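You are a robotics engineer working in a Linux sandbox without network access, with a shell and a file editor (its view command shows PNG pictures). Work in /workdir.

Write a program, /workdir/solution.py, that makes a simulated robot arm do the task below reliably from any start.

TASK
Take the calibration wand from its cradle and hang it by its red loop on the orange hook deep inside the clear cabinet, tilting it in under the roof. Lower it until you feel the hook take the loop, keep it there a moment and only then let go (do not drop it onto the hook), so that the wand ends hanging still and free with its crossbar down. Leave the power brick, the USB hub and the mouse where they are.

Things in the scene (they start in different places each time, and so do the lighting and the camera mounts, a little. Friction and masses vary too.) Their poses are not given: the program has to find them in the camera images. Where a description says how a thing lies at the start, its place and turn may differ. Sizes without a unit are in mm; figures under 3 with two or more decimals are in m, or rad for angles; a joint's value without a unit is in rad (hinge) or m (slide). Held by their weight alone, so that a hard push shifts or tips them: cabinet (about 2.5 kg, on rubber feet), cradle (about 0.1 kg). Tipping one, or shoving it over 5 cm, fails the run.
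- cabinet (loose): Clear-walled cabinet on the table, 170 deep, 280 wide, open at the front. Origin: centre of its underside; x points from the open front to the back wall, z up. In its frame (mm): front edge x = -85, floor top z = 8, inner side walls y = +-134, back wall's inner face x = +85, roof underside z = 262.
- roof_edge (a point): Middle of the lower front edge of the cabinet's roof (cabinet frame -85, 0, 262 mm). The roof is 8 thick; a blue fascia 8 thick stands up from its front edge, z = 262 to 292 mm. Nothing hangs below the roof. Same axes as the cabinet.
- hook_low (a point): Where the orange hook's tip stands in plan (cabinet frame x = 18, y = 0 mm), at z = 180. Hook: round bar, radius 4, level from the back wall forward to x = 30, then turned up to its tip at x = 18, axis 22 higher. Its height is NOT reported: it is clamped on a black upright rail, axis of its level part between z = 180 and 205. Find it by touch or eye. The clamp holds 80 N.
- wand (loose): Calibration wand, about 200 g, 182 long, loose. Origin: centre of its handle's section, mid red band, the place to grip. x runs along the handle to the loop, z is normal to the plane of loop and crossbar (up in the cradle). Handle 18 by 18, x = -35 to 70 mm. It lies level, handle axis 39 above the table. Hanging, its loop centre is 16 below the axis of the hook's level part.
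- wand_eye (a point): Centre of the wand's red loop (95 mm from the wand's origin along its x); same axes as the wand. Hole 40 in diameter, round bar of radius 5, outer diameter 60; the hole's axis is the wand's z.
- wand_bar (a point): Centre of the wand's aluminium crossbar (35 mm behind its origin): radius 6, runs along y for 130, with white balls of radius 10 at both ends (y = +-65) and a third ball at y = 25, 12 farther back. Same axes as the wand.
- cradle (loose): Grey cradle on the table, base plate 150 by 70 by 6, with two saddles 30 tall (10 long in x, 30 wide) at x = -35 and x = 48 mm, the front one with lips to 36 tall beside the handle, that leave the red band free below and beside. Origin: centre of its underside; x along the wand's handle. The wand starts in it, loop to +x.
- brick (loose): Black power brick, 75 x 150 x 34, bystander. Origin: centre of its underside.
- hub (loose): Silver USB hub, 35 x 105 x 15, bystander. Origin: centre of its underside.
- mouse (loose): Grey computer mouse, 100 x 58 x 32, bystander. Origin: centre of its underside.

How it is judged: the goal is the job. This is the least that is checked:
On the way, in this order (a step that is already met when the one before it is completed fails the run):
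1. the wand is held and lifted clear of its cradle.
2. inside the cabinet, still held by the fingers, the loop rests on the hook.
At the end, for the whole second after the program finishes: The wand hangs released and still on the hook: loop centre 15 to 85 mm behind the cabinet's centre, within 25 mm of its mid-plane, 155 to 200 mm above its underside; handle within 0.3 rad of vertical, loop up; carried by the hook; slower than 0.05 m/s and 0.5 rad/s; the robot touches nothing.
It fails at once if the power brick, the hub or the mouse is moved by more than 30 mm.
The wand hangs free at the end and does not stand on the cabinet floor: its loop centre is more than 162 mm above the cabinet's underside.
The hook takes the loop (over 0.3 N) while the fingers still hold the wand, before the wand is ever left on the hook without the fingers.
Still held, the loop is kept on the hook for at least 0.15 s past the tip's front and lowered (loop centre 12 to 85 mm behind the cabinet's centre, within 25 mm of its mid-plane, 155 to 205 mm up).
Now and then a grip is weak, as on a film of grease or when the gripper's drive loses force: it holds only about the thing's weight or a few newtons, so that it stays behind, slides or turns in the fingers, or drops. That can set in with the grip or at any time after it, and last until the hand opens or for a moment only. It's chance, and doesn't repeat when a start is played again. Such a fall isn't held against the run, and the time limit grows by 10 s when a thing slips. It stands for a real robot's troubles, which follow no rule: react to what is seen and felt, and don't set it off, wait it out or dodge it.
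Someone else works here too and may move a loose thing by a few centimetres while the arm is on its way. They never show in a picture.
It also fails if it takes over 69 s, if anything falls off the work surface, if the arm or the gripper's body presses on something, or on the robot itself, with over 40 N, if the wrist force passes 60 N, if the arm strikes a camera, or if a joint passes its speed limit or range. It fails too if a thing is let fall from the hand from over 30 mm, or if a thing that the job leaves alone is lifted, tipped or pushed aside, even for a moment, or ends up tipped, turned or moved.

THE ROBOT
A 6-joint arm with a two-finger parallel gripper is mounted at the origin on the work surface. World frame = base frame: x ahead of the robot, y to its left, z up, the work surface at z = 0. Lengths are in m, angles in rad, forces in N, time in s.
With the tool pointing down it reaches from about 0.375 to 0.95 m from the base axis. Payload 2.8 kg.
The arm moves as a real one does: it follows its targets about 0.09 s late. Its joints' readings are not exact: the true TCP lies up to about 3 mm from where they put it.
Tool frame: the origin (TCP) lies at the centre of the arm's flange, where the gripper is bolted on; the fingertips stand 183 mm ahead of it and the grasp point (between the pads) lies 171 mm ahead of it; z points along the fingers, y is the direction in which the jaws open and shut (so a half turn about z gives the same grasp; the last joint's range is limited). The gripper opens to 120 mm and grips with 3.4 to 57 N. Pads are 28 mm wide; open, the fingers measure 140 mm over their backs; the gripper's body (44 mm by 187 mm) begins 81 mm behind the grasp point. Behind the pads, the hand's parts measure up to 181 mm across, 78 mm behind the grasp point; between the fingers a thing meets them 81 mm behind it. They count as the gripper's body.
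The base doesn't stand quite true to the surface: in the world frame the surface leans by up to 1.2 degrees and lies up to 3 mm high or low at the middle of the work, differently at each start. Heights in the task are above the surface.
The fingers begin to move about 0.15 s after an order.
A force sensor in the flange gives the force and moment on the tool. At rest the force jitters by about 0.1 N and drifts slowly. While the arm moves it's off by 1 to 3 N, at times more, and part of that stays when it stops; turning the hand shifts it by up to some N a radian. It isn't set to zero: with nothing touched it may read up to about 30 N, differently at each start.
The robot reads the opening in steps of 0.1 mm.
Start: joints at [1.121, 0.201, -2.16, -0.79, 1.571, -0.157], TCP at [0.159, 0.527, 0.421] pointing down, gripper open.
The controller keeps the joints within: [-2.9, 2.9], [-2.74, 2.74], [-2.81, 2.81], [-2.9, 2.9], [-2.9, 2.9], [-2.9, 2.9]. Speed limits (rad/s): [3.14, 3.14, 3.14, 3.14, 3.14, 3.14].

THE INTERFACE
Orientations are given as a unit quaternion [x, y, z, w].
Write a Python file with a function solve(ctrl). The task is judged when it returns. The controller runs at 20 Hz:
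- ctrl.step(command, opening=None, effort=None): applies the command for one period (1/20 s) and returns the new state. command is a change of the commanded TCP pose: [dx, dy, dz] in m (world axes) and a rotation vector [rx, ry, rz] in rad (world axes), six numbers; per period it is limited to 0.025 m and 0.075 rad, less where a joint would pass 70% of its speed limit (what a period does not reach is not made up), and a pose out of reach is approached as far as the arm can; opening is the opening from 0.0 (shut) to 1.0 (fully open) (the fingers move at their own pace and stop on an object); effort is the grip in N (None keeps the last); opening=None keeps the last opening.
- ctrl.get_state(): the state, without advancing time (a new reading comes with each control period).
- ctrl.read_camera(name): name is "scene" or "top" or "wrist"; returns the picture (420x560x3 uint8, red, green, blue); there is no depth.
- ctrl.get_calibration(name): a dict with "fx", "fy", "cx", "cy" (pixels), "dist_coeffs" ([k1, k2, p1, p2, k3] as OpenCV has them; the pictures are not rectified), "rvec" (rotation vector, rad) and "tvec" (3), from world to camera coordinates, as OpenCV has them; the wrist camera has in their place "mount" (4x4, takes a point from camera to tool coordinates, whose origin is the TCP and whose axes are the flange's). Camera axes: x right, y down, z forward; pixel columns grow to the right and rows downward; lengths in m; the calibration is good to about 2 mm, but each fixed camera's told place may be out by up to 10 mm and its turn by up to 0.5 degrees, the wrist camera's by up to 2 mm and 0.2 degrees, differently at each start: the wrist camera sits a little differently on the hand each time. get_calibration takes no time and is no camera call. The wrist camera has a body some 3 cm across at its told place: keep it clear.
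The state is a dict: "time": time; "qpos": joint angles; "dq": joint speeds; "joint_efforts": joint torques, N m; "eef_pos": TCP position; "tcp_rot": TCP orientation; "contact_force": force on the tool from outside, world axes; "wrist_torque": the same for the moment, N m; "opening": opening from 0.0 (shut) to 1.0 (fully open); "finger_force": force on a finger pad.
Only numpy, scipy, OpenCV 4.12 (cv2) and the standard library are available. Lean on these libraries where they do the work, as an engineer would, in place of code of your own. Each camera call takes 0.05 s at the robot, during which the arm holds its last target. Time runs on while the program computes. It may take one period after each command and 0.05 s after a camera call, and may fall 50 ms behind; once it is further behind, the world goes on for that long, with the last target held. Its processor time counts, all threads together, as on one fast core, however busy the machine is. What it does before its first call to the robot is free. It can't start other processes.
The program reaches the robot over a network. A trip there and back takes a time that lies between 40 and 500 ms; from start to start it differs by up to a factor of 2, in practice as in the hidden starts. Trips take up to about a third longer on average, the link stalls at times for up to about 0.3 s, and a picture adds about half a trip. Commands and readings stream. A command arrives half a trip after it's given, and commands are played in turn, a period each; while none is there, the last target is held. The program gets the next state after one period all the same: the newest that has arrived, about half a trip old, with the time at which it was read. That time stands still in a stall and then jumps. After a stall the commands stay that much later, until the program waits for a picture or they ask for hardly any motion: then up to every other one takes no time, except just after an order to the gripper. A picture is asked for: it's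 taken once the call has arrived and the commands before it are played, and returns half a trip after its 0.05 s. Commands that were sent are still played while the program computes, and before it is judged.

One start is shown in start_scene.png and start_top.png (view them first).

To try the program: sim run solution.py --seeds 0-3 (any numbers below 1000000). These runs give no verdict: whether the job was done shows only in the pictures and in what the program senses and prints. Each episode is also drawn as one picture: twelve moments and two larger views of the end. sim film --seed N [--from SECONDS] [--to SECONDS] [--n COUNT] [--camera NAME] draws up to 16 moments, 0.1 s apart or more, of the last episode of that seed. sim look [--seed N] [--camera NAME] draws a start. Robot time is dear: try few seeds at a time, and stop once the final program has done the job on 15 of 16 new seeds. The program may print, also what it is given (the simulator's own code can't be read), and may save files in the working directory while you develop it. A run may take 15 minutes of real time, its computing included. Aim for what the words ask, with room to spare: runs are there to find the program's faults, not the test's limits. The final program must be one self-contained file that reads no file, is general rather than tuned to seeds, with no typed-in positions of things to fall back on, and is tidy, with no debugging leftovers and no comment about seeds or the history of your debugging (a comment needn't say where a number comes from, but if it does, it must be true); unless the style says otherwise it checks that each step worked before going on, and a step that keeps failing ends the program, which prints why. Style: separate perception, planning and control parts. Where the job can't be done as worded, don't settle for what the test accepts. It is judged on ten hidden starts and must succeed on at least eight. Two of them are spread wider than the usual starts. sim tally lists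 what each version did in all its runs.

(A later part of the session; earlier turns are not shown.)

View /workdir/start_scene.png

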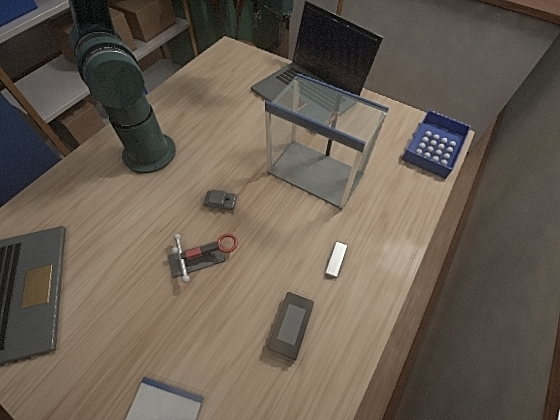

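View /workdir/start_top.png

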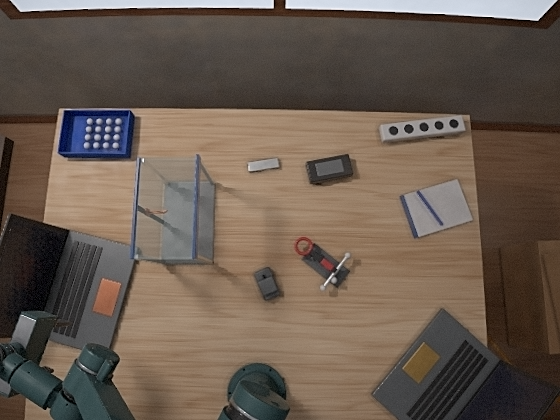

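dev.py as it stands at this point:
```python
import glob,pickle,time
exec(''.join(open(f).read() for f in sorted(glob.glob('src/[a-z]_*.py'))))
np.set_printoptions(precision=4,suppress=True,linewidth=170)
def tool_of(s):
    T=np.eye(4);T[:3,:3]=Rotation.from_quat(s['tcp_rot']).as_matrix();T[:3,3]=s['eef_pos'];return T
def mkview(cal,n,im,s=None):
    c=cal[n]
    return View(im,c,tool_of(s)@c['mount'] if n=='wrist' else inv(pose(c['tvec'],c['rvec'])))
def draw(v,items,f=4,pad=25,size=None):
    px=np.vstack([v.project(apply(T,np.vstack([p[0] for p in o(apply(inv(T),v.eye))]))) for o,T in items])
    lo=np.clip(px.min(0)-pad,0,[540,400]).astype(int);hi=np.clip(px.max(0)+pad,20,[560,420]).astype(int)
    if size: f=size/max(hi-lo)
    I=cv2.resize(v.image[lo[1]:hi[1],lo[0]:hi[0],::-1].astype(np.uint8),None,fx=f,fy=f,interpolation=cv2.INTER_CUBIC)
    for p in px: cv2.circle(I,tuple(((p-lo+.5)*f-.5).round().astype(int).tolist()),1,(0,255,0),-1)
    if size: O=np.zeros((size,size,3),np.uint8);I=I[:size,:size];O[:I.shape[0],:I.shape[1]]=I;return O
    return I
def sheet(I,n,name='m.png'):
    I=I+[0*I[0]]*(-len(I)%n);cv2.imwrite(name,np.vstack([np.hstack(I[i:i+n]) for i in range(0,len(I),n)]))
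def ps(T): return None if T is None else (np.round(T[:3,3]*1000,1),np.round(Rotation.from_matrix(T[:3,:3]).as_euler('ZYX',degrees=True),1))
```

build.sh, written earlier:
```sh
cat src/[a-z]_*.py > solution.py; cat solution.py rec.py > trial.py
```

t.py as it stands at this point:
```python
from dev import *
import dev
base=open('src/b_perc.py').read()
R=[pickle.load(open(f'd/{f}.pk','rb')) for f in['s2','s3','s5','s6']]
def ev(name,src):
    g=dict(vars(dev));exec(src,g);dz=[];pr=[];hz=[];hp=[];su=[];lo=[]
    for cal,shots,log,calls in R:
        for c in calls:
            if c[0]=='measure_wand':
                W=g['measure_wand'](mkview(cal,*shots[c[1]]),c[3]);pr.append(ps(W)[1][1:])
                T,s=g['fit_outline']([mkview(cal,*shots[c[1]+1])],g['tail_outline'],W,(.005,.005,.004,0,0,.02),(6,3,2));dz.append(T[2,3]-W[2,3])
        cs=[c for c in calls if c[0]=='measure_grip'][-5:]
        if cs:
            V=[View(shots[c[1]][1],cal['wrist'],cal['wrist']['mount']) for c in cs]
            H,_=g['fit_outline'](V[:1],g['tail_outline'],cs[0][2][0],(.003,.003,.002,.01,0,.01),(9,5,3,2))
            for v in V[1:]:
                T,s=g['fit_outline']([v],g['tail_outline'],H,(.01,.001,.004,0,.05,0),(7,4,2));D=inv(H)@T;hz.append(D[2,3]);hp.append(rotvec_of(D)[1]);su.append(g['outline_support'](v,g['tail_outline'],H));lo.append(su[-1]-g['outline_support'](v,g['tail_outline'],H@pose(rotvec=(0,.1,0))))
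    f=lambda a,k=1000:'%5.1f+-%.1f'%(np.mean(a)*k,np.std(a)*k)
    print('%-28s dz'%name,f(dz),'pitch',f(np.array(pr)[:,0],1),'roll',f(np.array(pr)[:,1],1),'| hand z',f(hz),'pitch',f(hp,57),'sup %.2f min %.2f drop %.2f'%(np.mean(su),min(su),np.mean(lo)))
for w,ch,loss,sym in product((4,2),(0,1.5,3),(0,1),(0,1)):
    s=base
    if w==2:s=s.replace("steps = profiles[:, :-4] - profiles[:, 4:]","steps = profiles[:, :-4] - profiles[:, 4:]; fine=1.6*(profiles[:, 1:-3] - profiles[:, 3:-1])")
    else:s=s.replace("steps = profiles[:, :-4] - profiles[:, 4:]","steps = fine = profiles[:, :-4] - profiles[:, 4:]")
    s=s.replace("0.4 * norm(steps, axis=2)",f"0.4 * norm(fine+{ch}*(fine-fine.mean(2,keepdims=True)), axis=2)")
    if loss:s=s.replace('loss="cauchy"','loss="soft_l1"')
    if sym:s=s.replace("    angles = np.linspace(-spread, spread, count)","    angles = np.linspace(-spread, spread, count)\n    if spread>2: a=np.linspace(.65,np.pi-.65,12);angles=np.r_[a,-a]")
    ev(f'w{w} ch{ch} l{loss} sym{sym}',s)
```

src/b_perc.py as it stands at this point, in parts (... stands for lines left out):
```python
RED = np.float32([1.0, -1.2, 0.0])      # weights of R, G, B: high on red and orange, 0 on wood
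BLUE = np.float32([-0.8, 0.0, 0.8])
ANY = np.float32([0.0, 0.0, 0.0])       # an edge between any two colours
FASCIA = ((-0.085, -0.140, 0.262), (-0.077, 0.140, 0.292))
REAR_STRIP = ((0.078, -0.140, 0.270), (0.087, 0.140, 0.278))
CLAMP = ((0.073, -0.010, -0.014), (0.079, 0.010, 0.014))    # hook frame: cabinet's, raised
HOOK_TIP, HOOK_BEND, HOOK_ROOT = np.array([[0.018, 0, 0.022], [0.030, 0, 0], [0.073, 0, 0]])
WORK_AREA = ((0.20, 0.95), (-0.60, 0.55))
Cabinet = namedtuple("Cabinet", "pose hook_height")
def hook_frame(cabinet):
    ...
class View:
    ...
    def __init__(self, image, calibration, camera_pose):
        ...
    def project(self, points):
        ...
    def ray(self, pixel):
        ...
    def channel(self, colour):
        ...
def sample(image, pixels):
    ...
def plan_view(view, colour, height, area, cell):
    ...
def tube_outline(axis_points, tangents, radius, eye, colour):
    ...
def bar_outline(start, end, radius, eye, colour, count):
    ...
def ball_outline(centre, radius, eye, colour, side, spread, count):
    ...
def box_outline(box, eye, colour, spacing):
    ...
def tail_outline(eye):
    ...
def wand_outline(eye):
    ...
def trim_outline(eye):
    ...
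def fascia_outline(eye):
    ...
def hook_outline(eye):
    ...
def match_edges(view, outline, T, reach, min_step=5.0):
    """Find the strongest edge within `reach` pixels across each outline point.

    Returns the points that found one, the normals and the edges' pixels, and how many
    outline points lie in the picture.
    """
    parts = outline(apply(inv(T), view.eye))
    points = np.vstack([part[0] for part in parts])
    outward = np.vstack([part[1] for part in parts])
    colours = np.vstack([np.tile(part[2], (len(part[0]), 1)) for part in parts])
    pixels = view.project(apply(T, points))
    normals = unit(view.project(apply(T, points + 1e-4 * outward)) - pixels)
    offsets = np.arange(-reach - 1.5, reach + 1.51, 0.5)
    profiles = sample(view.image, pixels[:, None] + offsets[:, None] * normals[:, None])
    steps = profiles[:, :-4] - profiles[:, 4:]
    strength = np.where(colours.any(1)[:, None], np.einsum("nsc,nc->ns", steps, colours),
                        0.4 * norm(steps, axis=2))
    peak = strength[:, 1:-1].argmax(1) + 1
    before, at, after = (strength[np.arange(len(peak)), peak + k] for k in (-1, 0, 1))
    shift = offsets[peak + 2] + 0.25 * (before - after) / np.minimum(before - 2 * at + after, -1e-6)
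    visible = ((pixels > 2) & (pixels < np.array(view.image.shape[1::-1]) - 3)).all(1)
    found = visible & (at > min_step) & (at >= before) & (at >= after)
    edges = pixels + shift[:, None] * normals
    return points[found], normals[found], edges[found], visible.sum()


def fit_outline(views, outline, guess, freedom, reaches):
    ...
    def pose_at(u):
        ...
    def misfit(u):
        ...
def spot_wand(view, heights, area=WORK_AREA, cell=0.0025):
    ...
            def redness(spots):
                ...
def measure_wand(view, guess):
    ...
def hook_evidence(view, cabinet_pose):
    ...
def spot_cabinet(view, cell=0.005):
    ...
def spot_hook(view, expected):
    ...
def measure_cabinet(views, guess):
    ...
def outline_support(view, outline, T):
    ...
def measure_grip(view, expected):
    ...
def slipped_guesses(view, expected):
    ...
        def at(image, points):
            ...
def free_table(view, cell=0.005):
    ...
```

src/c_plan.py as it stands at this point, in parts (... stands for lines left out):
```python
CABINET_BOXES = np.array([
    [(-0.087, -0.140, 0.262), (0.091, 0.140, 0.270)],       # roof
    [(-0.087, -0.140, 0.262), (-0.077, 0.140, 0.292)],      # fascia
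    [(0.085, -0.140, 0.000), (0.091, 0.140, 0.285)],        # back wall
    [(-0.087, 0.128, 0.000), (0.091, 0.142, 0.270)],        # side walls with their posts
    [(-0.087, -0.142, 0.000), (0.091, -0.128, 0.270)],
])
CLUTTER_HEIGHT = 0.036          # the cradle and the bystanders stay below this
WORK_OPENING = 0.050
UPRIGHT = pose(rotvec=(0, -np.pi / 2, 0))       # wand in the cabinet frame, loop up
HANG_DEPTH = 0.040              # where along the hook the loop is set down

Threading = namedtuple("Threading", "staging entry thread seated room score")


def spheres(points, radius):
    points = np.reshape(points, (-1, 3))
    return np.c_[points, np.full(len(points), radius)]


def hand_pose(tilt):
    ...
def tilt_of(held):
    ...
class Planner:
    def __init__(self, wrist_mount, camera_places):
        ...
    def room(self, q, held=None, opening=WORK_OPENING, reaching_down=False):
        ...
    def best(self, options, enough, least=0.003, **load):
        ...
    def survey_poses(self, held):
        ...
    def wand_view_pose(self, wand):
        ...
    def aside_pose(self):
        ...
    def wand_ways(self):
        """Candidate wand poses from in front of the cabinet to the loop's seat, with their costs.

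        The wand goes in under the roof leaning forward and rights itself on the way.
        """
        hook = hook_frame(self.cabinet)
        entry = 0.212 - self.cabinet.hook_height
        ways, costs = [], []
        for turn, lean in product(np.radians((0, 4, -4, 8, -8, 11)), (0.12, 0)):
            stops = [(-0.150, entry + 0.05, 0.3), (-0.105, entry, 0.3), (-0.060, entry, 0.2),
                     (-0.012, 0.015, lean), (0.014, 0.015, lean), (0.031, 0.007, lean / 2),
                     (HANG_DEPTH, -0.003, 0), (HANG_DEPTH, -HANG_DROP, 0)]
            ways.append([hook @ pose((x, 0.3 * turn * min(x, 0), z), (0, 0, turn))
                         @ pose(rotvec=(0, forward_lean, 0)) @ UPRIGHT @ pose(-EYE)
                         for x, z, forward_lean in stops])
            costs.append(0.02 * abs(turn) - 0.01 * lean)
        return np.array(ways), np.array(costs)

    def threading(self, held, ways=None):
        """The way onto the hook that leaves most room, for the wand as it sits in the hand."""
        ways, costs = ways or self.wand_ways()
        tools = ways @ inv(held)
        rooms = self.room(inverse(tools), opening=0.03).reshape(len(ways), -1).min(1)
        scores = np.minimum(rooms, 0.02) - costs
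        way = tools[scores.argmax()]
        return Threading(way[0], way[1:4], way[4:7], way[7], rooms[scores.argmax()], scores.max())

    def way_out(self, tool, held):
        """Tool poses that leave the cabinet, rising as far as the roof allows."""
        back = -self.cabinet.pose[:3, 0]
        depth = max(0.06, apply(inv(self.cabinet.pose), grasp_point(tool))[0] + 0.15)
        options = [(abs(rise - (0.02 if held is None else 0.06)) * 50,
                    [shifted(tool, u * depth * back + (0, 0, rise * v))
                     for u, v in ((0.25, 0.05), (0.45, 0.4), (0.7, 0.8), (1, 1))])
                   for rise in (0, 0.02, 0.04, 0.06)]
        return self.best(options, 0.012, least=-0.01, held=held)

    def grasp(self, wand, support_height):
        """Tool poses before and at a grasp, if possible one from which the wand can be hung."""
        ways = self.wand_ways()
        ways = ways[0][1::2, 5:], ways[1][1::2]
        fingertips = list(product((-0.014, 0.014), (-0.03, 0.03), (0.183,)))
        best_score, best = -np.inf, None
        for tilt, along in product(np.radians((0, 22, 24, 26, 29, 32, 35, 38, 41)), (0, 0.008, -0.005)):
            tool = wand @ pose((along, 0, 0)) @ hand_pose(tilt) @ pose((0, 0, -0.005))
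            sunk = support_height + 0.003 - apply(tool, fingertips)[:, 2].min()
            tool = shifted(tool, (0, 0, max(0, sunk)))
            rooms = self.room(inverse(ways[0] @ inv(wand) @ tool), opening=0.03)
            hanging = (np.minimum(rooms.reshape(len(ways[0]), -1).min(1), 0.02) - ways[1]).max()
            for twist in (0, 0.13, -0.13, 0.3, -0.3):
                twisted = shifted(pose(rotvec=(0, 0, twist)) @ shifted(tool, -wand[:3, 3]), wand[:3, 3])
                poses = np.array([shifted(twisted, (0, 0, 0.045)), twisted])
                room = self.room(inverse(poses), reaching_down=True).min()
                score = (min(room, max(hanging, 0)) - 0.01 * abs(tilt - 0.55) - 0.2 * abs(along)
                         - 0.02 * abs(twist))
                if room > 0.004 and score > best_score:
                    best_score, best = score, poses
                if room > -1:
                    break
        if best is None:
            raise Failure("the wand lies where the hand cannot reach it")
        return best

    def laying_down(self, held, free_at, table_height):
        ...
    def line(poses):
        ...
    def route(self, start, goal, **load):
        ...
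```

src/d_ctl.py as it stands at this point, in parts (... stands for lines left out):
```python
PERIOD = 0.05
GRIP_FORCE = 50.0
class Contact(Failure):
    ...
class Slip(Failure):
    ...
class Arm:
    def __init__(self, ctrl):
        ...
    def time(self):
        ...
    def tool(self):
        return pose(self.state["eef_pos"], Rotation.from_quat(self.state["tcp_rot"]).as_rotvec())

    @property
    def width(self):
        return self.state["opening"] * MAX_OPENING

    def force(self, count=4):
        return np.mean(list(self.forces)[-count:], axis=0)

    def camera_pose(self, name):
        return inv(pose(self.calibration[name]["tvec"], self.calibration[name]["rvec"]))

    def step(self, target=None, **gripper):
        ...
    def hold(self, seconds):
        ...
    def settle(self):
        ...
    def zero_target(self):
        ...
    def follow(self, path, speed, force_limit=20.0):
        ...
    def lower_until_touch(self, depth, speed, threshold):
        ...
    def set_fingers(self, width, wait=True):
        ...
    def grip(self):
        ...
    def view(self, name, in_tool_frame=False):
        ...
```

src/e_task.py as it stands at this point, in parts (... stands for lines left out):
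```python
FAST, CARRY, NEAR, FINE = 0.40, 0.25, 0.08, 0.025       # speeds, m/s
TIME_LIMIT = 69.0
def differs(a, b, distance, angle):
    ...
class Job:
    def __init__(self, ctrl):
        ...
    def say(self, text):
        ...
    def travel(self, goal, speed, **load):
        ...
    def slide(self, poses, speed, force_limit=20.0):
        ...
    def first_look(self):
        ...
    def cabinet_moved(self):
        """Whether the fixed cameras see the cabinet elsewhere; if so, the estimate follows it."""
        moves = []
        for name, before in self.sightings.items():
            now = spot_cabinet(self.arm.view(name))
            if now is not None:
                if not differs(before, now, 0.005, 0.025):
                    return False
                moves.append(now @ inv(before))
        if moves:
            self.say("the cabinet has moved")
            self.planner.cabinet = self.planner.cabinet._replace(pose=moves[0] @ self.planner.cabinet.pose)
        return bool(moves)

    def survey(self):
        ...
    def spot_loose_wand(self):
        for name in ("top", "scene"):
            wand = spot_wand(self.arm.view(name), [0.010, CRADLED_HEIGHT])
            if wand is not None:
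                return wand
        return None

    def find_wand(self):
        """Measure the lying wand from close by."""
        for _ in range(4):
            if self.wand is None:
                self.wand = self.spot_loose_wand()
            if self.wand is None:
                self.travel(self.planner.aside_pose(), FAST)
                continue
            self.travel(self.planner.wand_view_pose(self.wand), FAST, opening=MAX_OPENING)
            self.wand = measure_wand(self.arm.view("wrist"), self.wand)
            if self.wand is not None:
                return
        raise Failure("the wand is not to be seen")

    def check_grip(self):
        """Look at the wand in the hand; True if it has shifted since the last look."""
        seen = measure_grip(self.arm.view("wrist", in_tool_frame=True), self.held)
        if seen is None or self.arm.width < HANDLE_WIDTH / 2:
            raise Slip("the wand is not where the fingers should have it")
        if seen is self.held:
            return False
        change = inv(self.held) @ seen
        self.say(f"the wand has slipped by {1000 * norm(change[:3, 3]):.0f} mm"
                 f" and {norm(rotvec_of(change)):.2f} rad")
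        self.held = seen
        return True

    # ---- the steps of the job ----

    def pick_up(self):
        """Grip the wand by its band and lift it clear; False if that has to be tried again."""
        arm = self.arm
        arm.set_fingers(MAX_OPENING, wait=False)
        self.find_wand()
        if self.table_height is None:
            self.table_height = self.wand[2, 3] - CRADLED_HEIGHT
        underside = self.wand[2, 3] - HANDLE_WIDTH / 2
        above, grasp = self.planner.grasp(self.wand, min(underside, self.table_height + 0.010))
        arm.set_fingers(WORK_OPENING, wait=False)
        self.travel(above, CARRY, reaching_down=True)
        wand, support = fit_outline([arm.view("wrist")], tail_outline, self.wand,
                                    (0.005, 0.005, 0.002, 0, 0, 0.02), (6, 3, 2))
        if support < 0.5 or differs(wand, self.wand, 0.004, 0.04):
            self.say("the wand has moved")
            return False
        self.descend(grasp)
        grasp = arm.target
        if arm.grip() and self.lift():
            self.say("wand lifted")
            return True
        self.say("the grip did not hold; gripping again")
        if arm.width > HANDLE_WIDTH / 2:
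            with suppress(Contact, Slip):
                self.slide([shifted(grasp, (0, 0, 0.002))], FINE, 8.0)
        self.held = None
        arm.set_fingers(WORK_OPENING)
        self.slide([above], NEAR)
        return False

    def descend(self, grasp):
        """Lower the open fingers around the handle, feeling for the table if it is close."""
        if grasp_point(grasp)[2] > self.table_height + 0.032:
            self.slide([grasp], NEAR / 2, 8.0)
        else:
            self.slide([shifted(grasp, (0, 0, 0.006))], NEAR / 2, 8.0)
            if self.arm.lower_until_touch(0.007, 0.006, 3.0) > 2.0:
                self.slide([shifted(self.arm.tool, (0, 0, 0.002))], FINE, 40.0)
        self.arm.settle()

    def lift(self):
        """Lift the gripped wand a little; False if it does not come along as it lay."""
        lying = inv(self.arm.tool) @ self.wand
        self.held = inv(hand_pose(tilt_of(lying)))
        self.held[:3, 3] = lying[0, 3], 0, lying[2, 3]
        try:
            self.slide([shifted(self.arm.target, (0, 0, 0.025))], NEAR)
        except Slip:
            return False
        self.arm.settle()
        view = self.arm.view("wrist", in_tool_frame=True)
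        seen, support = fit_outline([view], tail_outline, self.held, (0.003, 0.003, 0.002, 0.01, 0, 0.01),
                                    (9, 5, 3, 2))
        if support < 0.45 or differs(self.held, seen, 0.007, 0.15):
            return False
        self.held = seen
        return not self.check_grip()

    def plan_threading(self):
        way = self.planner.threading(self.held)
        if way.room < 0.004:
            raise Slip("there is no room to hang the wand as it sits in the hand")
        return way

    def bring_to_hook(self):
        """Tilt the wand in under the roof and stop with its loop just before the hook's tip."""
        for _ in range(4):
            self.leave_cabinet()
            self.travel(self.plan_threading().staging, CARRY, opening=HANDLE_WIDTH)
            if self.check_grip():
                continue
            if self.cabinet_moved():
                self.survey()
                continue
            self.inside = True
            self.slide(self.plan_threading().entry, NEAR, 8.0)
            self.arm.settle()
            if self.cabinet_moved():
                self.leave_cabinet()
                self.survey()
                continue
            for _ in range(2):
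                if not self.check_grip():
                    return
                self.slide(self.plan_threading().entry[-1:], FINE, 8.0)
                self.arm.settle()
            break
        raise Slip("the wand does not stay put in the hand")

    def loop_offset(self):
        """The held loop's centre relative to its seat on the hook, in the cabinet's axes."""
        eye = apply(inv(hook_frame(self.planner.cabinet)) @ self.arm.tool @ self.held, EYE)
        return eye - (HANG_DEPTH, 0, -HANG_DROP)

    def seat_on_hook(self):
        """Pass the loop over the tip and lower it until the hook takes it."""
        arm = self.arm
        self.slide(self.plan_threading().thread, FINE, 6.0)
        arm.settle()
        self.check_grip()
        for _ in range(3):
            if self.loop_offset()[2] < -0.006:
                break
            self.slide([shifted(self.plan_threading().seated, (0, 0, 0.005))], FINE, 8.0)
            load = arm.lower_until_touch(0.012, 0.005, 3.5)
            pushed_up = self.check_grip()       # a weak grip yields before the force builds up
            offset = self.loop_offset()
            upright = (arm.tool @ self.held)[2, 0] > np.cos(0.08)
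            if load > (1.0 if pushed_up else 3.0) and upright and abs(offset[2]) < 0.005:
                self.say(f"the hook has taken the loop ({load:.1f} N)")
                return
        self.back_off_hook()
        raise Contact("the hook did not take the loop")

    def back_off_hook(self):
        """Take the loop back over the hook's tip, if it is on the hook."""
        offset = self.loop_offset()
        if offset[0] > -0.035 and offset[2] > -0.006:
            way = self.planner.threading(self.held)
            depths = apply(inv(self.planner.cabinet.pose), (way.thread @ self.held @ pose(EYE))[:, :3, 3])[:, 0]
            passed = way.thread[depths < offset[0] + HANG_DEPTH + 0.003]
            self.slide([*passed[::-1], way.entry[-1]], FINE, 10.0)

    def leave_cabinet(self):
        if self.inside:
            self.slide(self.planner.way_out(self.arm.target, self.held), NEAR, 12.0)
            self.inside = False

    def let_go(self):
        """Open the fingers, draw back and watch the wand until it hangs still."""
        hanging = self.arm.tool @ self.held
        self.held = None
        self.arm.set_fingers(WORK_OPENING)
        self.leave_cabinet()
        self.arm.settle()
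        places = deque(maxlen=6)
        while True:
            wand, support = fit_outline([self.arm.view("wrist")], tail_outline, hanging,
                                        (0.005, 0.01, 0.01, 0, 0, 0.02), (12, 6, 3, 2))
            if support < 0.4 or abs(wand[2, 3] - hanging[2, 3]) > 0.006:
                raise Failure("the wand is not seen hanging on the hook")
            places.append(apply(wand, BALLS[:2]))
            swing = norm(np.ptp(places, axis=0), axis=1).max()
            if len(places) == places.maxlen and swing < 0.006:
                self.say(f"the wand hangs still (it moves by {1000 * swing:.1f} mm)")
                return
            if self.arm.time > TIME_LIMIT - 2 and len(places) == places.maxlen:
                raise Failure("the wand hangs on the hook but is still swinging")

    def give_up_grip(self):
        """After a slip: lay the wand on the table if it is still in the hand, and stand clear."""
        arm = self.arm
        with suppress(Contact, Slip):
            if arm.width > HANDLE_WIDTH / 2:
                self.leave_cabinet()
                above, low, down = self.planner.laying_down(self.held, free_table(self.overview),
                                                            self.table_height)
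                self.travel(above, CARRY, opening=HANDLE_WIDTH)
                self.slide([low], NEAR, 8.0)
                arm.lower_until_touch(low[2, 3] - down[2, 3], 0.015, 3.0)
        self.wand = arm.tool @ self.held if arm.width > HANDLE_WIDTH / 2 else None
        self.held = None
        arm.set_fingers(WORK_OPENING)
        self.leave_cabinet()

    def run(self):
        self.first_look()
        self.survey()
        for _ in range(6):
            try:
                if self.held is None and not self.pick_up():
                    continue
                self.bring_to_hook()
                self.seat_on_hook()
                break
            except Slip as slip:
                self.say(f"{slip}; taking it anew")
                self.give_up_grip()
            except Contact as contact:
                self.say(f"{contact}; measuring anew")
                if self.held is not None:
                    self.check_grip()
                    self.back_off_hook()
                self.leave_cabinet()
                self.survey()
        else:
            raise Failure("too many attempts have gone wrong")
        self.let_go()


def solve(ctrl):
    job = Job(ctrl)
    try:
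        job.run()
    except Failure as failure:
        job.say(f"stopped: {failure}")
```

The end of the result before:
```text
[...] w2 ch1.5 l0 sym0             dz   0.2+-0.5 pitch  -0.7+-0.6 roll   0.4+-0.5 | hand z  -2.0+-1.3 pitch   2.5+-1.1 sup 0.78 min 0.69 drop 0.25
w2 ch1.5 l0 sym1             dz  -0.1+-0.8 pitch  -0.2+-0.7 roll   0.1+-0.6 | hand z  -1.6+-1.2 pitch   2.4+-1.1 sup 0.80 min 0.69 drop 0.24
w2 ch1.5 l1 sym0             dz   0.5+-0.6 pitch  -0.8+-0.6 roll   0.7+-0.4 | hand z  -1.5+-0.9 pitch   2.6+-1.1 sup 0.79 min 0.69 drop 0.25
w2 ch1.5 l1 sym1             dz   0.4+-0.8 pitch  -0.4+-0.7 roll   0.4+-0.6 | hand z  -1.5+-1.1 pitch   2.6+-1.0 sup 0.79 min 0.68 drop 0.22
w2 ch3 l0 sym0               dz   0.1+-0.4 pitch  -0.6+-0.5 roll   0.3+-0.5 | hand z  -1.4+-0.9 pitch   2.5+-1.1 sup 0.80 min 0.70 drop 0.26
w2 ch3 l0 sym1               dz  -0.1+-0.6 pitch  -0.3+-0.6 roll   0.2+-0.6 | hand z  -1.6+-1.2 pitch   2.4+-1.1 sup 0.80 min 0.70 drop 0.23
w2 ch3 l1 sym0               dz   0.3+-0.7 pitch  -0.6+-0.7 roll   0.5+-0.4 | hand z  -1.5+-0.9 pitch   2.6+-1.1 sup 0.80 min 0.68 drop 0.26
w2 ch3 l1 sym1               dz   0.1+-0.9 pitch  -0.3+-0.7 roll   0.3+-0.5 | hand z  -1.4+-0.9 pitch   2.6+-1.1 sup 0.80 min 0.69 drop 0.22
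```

```bash
cd /workdir; python3 - <<'E'
s=open('src/b_perc.py').read()
s=s.replace('''    strength = np.where(colours.any(1)[:, None], np.einsum("nsc,nc->ns", steps, colours),
                        0.4 * norm(steps, axis=2))''','''    tinted = steps + 3 * (steps - steps.mean(2, keepdims=True))     # shading changes no tint
    strength = np.where(colours.any(1)[:, None], np.einsum("nsc,nc->ns", steps, colours),
                        0.4 * norm(tinted, axis=2))''')
open('src/b_perc.py','w').write(s)

s=open('src/c_plan.py').read()
s=s.replace("WORK_OPENING = 0.050","WORK_OPENING = 0.042")
s=s.replace('"staging entry thread seated room score"','"staging entry thread room"').replace("way[4:7], way[7], rooms[scores.argmax()], scores.max())","way[4:7], rooms[scores.argmax()])")
s=s.replace('''    def threading(self, held, ways=None):''','''    def threading(self, held):''').replace("ways or self.wand_ways()","self.wand_ways()")
s=s.replace('''    def way_out''','''    def at_hook(self, tool, held, x, z):
        """The tool pose, at the present heading, that has the wand upright, its loop at (x, z)."""
        hook = hook_frame(self.cabinet)
        jaws = (inv(hook) @ tool)[:3, 1]
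        heading = pose((x, 0, z), (0, 0, np.arctan2(-jaws[0], jaws[1])))
        return hook @ heading @ UPRIGHT @ pose(-EYE) @ inv(held)

    def way_out''')
open('src/c_plan.py','w').write(s)

s=open('src/d_ctl.py').read()
s=s.replace('''    def force(self''','''    @property
    def grip_is_firm(self):
        return self.state["finger_force"] > 0.7 * GRIP_FORCE

    def force(self''')
open('src/d_ctl.py','w').write(s)

s=open('src/e_task.py').read()
s=s.replace("differs(before, now, 0.005, 0.025)","differs(before, now, 0.008, 0.035)")
a=s.index("    def find_wand");b=s.index("    def check_grip")
s=s[:a]+'''    def find_wand(self):
        """Measure the lying wand from close by."""
        for attempt in range(4):
            if attempt == 2:
                self.travel(self.planner.aside_pose(), FAST)
            if self.wand is None:
                self.wand = self.spot_loose_wand()
            if self.wand is not None:
                self.arm.set_fingers(MAX_OPENING, wait=False)
                self.travel(self.planner.wand_view_pose(self.wand), FAST, opening=MAX_OPENING)
                self.wand = measure_wand(self.arm.view("wrist"), self.wand)
            if self.wand is not None:
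                return
        raise Failure("the wand is not to be seen")

'''+s[b:]
a=s.index("    def pick_up");b=s.index("    def descend")
s=s[:a]+'''    def pick_up(self):
        """Grip the wand by its band and lift it clear; False if it has to be found again."""
        arm = self.arm
        self.find_wand()
        if self.table_height is None:
            self.table_height = self.wand[2, 3] - CRADLED_HEIGHT
        underside = self.wand[2, 3] - HANDLE_WIDTH / 2
        above, grasp = self.planner.grasp(self.wand, min(underside, self.table_height + 0.010))
        arm.set_fingers(WORK_OPENING, wait=False)
        self.travel(above, CARRY, reaching_down=True)
        for _ in range(3):
            wand, support = fit_outline([arm.view("wrist")], tail_outline, self.wand,
                                        (0.005, 0.005, 0.002, 0.01, 0, 0.02), (9, 5, 3, 2))
            if support < 0.5 or differs(wand, self.wand, 0.005, 0.05):
                self.say("the wand has moved")
                return False
            self.wand = wand
            with suppress(Contact):
                self.descend(grasp)
                if arm.grip() and self.lift():
                    self.say("wand lifted")
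                    return True
            self.say("the grip did not hold; gripping again")
            self.held = None
            arm.set_fingers(WORK_OPENING)
            self.slide([above], NEAR)
            arm.settle()
        return False

'''+s[b:]
a=s.index("    def lift");b=s.index("    def plan_threading")
s=s[:a]+'''    def lift(self):
        """Lift the gripped wand a little; if it does not come along firmly, put it back."""
        arm = self.arm
        if not arm.grip_is_firm:
            return False
        start = arm.target
        lying = inv(arm.tool) @ self.wand
        self.held = inv(hand_pose(tilt_of(lying)))
        self.held[:3, 3] = lying[0, 3], 0, lying[2, 3]
        with suppress(Slip):
            self.slide([shifted(start, (0, 0, 0.020))], NEAR)
            arm.settle()
            view = arm.view("wrist", in_tool_frame=True)
            seen, support = fit_outline([view], tail_outline, self.held,
                                        (0.003, 0.003, 0.002, 0.01, 0, 0.01), (9, 5, 3, 2))
            if (arm.grip_is_firm and support > 0.45 and not differs(self.held, seen, 0.007, 0.15)
                    and measure_grip(view, seen) is seen):
                self.held = seen
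                return True
            self.slide([shifted(start, (0, 0, 0.002))], FINE, 8.0)
        return False

'''+s[b:]
a=s.index("    def bring_to_hook")
s=s[:a]+'''    def bring_to_hook(self):
        """Tilt the wand in under the roof and stop with its loop just before the hook's tip."""
        for _ in range(4):
            self.travel(self.plan_threading().staging, CARRY, opening=HANDLE_WIDTH)
            if self.check_grip():
                continue
            if not self.cabinet_moved():
                entry = self.plan_threading().entry
                self.inside = True
                self.slide(entry, NEAR, 8.0)
                self.arm.settle()
                if not self.cabinet_moved():
                    break
                self.leave_cabinet()
            self.survey()
        else:
            raise Slip("the wand does not stay put in the hand")
        for _ in range(3):
            if not self.check_grip():
                return
            self.slide(self.plan_threading().entry[-1:], FINE, 8.0)
            self.arm.settle()
        raise Slip("the wand does not stay put in the hand")

    def loop_place(self):
        """The held loop's centre in the hook's frame."""
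        return apply(inv(hook_frame(self.planner.cabinet)) @ self.arm.tool @ self.held, EYE)

    def move_loop(self, places):
        self.slide([self.planner.at_hook(self.arm.target, self.held, x, z) for x, z in places], FINE, 8.0)

    def loop_on_hook(self):
        x, _, z = self.loop_place()
        return x > HOOK_TIP[0] - 0.010 and z > -HANG_DROP - 0.007

    def seat_on_hook(self):
        """Pass the loop over the tip, lower it until the hook takes it, and keep it there."""
        arm = self.arm
        self.slide(self.plan_threading().thread, FINE, 6.0)
        arm.settle()
        self.check_grip()
        for _ in range(3):
            if not self.loop_on_hook():
                break
            self.move_loop([(HANG_DEPTH, 0.005 - HANG_DROP)])
            load = arm.lower_until_touch(0.012, 0.005, 3.5)
            pushed_up = self.check_grip()       # a weak grip yields before the force builds up
            upright = (arm.tool @ self.held)[2, 0] > np.cos(0.1)
            at_seat = abs(self.loop_place()[2] + HANG_DROP) < 0.005
            if load > (1.0 if pushed_up else 3.0) and upright and at_seat:
                self.say(f"the hook has taken the loop ({load:.1f} N)")
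                return
        raise Contact("the hook did not take the loop")

    def leave_cabinet(self):
        """Back out, first taking the loop back over the hook's tip if it is held on the hook."""
        if not self.inside:
            return
        if self.arm.gripping and self.loop_on_hook():
            depth = self.loop_place()[0]
            self.move_loop([(x, z) for x, z in ((HANG_DEPTH, -0.003), *OVER_THE_TIP[::-1])
                            if x < depth + 0.005])
        self.slide(self.planner.way_out(self.arm.target, self.held), NEAR, 12.0)
        self.inside = False

    def let_go(self):
        """Open the fingers, draw back and watch the wand until it hangs still."""
        arm = self.arm
        hanging = arm.tool @ self.held
        self.held = None
        arm.set_fingers(WORK_OPENING)
        self.leave_cabinet()
        arm.set_fingers(MAX_OPENING)
        arm.settle()
        deadline = arm.time + np.clip(TIME_LIMIT - 2 - arm.time, 1, 15)
        places = deque(maxlen=6)
        while arm.time < deadline:
            wand, support = fit_outline([arm.view("wrist")], tail_outline, hanging,
                                        (0.005, 0.01, 0.01, 0.05, 0, 0.02), (12, 6, 3, 2))
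            if support < 0.4 or abs(wand[2, 3] - hanging[2, 3]) > 0.007:
                places.clear()
                continue
            places.append(apply(wand, BALLS[:2].mean(0)))
            swing = norm(np.ptp(places, axis=0))
            if len(places) == places.maxlen and swing < 0.005:
                self.say(f"the wand hangs still (it moves by {1000 * swing:.1f} mm)")
                return
        raise Failure("the wand was not seen hanging still on the hook")

    def give_up_grip(self):
        """After a slip: lay the wand on the table if it is still in the hand, and stand clear."""
        arm = self.arm
        self.wand = None
        if arm.width > HANDLE_WIDTH / 2:
            with suppress(Slip):
                self.leave_cabinet()
                above, low, down = self.planner.laying_down(self.held, free_table(self.overview),
                                                            self.table_height)
                self.travel(above, CARRY, opening=HANDLE_WIDTH)
                with suppress(Contact):
                    self.slide([low], NEAR, 8.0)
                arm.lower_until_touch(arm.target[2, 3] - down[2, 3], 0.012, 3.0)
                self.wand = arm.tool @ inv(hand_pose(np.arccos(-arm.tool[2, 2])))
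        self.held = None
        arm.set_fingers(WORK_OPENING)
        self.leave_cabinet()
        if grasp_point(arm.target)[2] < 0.08:
            self.slide([shifted(arm.target, (0, 0, 0.045))], NEAR)

    def attempt(self):
        """One try at getting the loop onto the hook, from wherever the wand now is."""
        try:
            if self.held is None and not self.pick_up():
                return False
            self.bring_to_hook()
            self.seat_on_hook()
            return True
        except Contact as contact:
            self.say(f"{contact}; measuring anew")
            if self.held is not None:
                self.check_grip()
            self.leave_cabinet()
            self.survey()
            return False

    def run(self):
        self.first_look()
        self.survey()
        for _ in range(6):
            try:
                if self.attempt():
                    break
            except Slip as slip:
                self.say(f"{slip}; taking it anew")
                self.give_up_grip()
        else:
            raise Failure("too many attempts have gone wrong")
        self.let_go()


def solve(ctrl):
    job = Job(ctrl)
    try:
        job.run()
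    except Failure as failure:
        job.say(f"stopped: {failure}")
'''
open('src/e_task.py','w').write(s)
s=open('src/c_plan.py').read()
s=s.replace('''                     (-0.012, 0.015, lean), (0.014, 0.015, lean), (0.031, 0.007, lean / 2),
''','''                     *[(x, z, share * lean) for (x, z), share in zip(OVER_THE_TIP, (1, 1, 0.5))],
''').replace("\nThreading = ","OVER_THE_TIP = ((-0.012, 0.015), (0.014, 0.015), (0.031, 0.007))    # loop's x, z; hook frame\n\nThreading = ")
open('src/c_plan.py','w').write(s)
E
cat > inj.py <<'E'

# development only: open the fingers for a moment at a chosen phase to exercise the recovery code
_step=_Rec.step; _inj={'n':None,'used':False}
def _istep(s,cmd,**k):
    if _inj['n'] is not None:
        _inj['n']-=1
        if _inj['n']==0: k=dict(opening=INJ[2]/120); print('   [inject]')
        if _inj['n']==-INJ[3]: k=dict(opening=0.0); _inj['n']=None
    return _step(s,cmd,**k)
_Rec.step=_istep
_orig=getattr(Job,INJ[0])
def _w(self,*a):
    if not _inj['used']: _inj.update(n=INJ[1],used=True)
    return _orig(self,*a)
setattr(Job,INJ[0],_w)
E
cat >> build.sh <<'E'
mk(){ (cat trial.py; echo "INJ=$2"; cat inj.py) > $1; }
mk inj_drop.py "('bring_to_hook',22,30,6)"
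mk inj_slide.py "('bring_to_hook',66,19.5,2)"
mk inj_in.py "('seat_on_hook',8,19.5,2)"
E
sh build.sh; sim run trial.py --seeds 2,4,7,8; sim run inj_drop.py --seeds 9;  sim run inj_slide.py --seeds 10
```

```text
seed 2: ran (45.71 s, 0.62 s of it while the program computed)
  peaks (forces smoothed over 0.04 s; joint_speed as a share of its limit): {'wrist_N': 5.57, 'joint_speed': 0.43}; upsets: ['cabinet was moved 19 mm at 19.9 s']
  printed:
      7.7 s  hook found 197 mm up
     15.0 s  wand lifted
     22.2 s  the cabinet has moved
     28.0 s  hook found 192 mm up
     39.6 s  the hook has taken the loop (7.1 N)
     44.4 s  the wand hangs still (it moves by 0.5 mm)
    d/r_8580_731.pk
    low finger force []
seed 4: ran (34.98 s, 0.44 s of it while the program computed)
  peaks (forces smoothed over 0.04 s; joint_speed as a share of its limit): {'wrist_N': 5.93, 'joint_speed': 0.37}
  printed:
      8.0 s  hook found 194 mm up
     15.6 s  wand lifted
     28.6 s  the hook has taken the loop (7.8 N)
     33.6 s  the wand hangs still (it moves by 0.3 mm)
    d/r_6932_721.pk
    low finger force [(28.9, 0)]
seed 7: ran (34.65 s, 0.23 s of it while the program computed)
  peaks (forces smoothed over 0.04 s; joint_speed as a share of its limit): {'wrist_N': 4.73, 'joint_speed': 0.35}
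  printed:
      7.5 s  hook found 190 mm up
     15.1 s  wand lifted
     18.0 s  the wand has slipped by 2 mm and 0.07 rad
     28.6 s  the hook has taken the loop (6.0 N)
     33.3 s  the wand hangs still (it moves by 0.6 mm)
    d/r_0251_724.pk
    low finger force [(28.8, 0)]
seed 8: ran (38.08 s, 0.57 s of it while the program computed)
  peaks (forces smoothed over 0.04 s; joint_speed as a share of its limit): {'wrist_N': 3.89, 'joint_speed': 0.44}; upsets: ['cabinet was moved 16 mm at 21.2 s']
  printed:
      7.9 s  hook found 200 mm up
     16.1 s  wand lifted
     23.1 s  the cabinet has moved
     36.7 s  stopped: the hook could not be measured
    d/r_0001_728.pk
    low finger force []
seed 2 drawn, picture: /workdir/pics/film_15_2.png
seed 4 drawn, picture: /workdir/pics/film_15_4.png
seed 7 drawn, picture: /workdir/pics/film_15_7.png
seed 8 drawn, picture: /workdir/pics/film_15_8.png
4 run
seed 9: ran (57.32 s, 0.71 s of it while the program computed)
  peaks (forces smoothed over 0.04 s; joint_speed as a share of its limit): {'wrist_N': 5.81, 'joint_speed': 0.44}; upsets: ['cabinet was moved 22 mm at 30.6 s']
  printed:
      7.0 s  hook found 196 mm up
     14.9 s  wand lifted
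       [inject]
     16.6 s  the wand has dropped out of the fingers; taking it anew
     26.0 s  wand lifted
     32.5 s  the cabinet has moved
     38.7 s  hook found 196 mm up
     51.2 s  the hook has taken the loop (8.1 N)
     55.9 s  the wand hangs still (it moves by 0.7 mm)
    d/r_1219_765.pk
    low finger force [(51.4, 0)]
seed 9 drawn, picture: /workdir/pics/film_16_9.png
1 run
seed 10: ran (23.19 s, 0.33 s of it while the program computed)
  peaks (forces smoothed over 0.04 s; joint_speed as a share of its limit): {'wrist_N': 2.99, 'joint_speed': 0.33}
  printed:
      7.8 s  hook found 193 mm up
     15.7 s  wand lifted
       [inject]
     19.9 s  the wand has dropped out of the fingers; taking it anew
     21.8 s  stopped: no pose with room for the arm
    d/r_9943_778.pk
    low finger force [(14.4, 7), (19.7, 0), (19.8, 0), (20.2, 0)]
seed 10 drawn, picture: /workdir/pics/film_17_10.png
1 run
```

```bash
cd /workdir; mv d/r_8580_731.pk d/t2.pk; mv d/r_0001_728.pk d/t8.pk; mv d/r_1219_765.pk d/t9.pk; mv d/r_9943_778.pk d/t10.pk; mv d/r_0251_724.pk d/t7.pk;  mv d/r_6932_721.pk d/t4.pk
cat > t.py <<'E'
from dev import *
I=[]
for f in ['t2','t8','t9']:
  cal,shots,log,calls=pickle.load(open(f'd/{f}.pk','rb'));print(f);m=0
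  for name,k,a,r in calls:
    n,im,s=shots[k]
    if name=='spot_cabinet':print(' ',n,round(s['time'],1),ps(r))
    if name=='measure_cabinet':
        print('   MEAS',r and (ps(r[0]),r[1]));m+=1
        if m==2:
          for j in [j for j in range(k+1) if shots[j][0]=='wrist'][-2:]:
            v=mkview(cal,*shots[j]);I.append(draw(v,[(hook_outline,r[0]@pose((0,0,r[1])) if r else a[0]@pose((0,0,.195)))],size=600,pad=90))
  c=[c for c in calls if c[0]=='fit_outline'][-1];ms=[c[3] for c in calls if c[0]=='measure_cabinet' and c[3]][-1]
  if f!='t8':print('final loop in hook frame',apply(inv(ms[0]@pose((0,0,ms[1])))@c[3][0],EYE))
sheet(I,3)
E
python3 t.py
```

View /workdir/m.png

View /workdir/pics/film_17_10.png

```text
t2
  top 0.2 (array([634.5, 300.4,   0. ]), array([71.8,  0. ,  0. ]))
  top 5.2 (array([634.4, 300.4,   0. ]), array([71.8,  0. ,  0. ]))
  scene 5.3 (array([617.3, 303.6,   0. ]), array([70.6,  0. ,  0. ]))
   MEAS ((array([617.6, 294.3,   5.8]), array([71.8,  0. ,  0. ])), np.float64(0.19717625001679748))
  top 7.7 (array([634.4, 300.2,   0. ]), array([71.8,  0. ,  0. ]))
  top 18.8 (array([634.3, 300.4,   0. ]), array([71.8,  0. ,  0. ]))
  top 22.1 (array([650.8, 290.6,   0. ]), array([72.,  0.,  0.]))
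  scene 22.2 (array([634.4, 294. ,   0. ]), array([70.5,  0. ,  0. ]))
  top 25.8 (array([651.2, 291.1,   0. ]), array([71.8,  0. ,  0. ]))
  scene 25.9 (array([634.2, 294.3,   0. ]), array([70.3,  0. ,  0. ]))
   MEAS ((array([635. , 289.3,   6.7]), array([71.8,  0. ,  0. ])), np.float64(0.19172131878943227))
  top 28.0 (array([651.2, 291.1,   0. ]), array([71.7,  0. ,  0. ]))
  top 29.9 (array([650.8, 291.2,   0. ]), array([71.8,  0. ,  0. ]))
  top 33.1 (array([650.7, 290.7,   0. ]), array([71.8,  0. ,  0. ]))
final loop in hook frame [ 0.0477 -0.     -0.0129]
t8
  top 0.2 (array([489.1, 225.5,   0. ]), array([93.2,  0. ,  0. ]))
  top 5.5 (array([489.1, 225.8,   0. ]), array([93.1,  0. ,  0. ]))
  scene 5.7 None
   MEAS ((array([482.8, 229.7,   1.3]), array([93.1,  0. ,  0. ])), np.float64(0.20046340091044165))
  top 7.9 (array([489.4, 225.8,   0. ]), array([93.3,  0. ,  0. ]))
  top 19.9 (array([489.1, 225.7,   0. ]), array([93.,  0.,  0.]))
  top 23.1 (array([498.2, 238.5,   0. ]), array([93.,  0.,  0.]))
  top 26.6 (array([498.2, 238.9,   0. ]), array([93.,  0.,  0.]))
  scene 26.8 (array([507.3, 230.6,   0. ]), array([93.1,  0. ,  0. ]))
   MEAS None
  top 28.8 (array([497.5, 238.9,   0. ]), array([93.2,  0. ,  0. ]))
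  top 30.5 (array([498. , 238.9,   0. ]), array([92.9,  0. ,  0. ]))
  scene 30.7 (array([507.3, 230. ,   0. ]), array([92.8,  0. ,  0. ]))
   MEAS None
  top 32.7 (array([497.4, 238.8,   0. ]), array([93.1,  0. ,  0. ]))
  top 34.4 (array([498.1, 239. ,   0. ]), array([92.9,  0. ,  0. ]))
  scene 34.6 (array([507.3, 230.1,   0. ]), array([92.9,  0. ,  0. ]))
   MEAS None
  top 36.7 (array([497.9, 238.9,   0. ]), array([93.2,  0. ,  0. ]))
t9
  top 0.1 (array([634.5, 288.2,   0. ]), array([93.,  0.,  0.]))
  top 4.7 (array([634. , 288.1,   0. ]), array([93.1,  0. ,  0. ]))
  scene 4.9 None
   MEAS ((array([612.9, 284.6,  -2.3]), array([93.1,  0. ,  0. ])), np.float64(0.1956190963778722))
  top 7.0 (array([634.6, 288.1,   0. ]), array([93.,  0.,  0.]))
  top 29.5 (array([634.3, 288.1,   0. ]), array([93.,  0.,  0.]))
  top 32.5 (array([609.5, 276.9,   0. ]), array([92.9,  0. ,  0. ]))
  top 36.3 (array([611.7, 277.3,   0. ]), array([93.1,  0. ,  0. ]))
  scene 36.6 (array([593.6, 277.3,   0. ]), array([92.7,  0. ,  0. ]))
   MEAS ((array([594.2, 271.8,  -1.7]), array([93.1,  0. ,  0. ])), np.float64(0.19571621479101659))
  top 38.7 (array([611.1, 277.3,   0. ]), array([93.,  0.,  0.]))
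  top 41.0 (array([612.4, 277.4,   0. ]), array([93.1,  0. ,  0. ]))
  top 44.1 (array([610.4, 276.9,   0. ]), array([93.1,  0. ,  0. ]))
final loop in hook frame [ 0.0413  0.0001 -0.0156]
```

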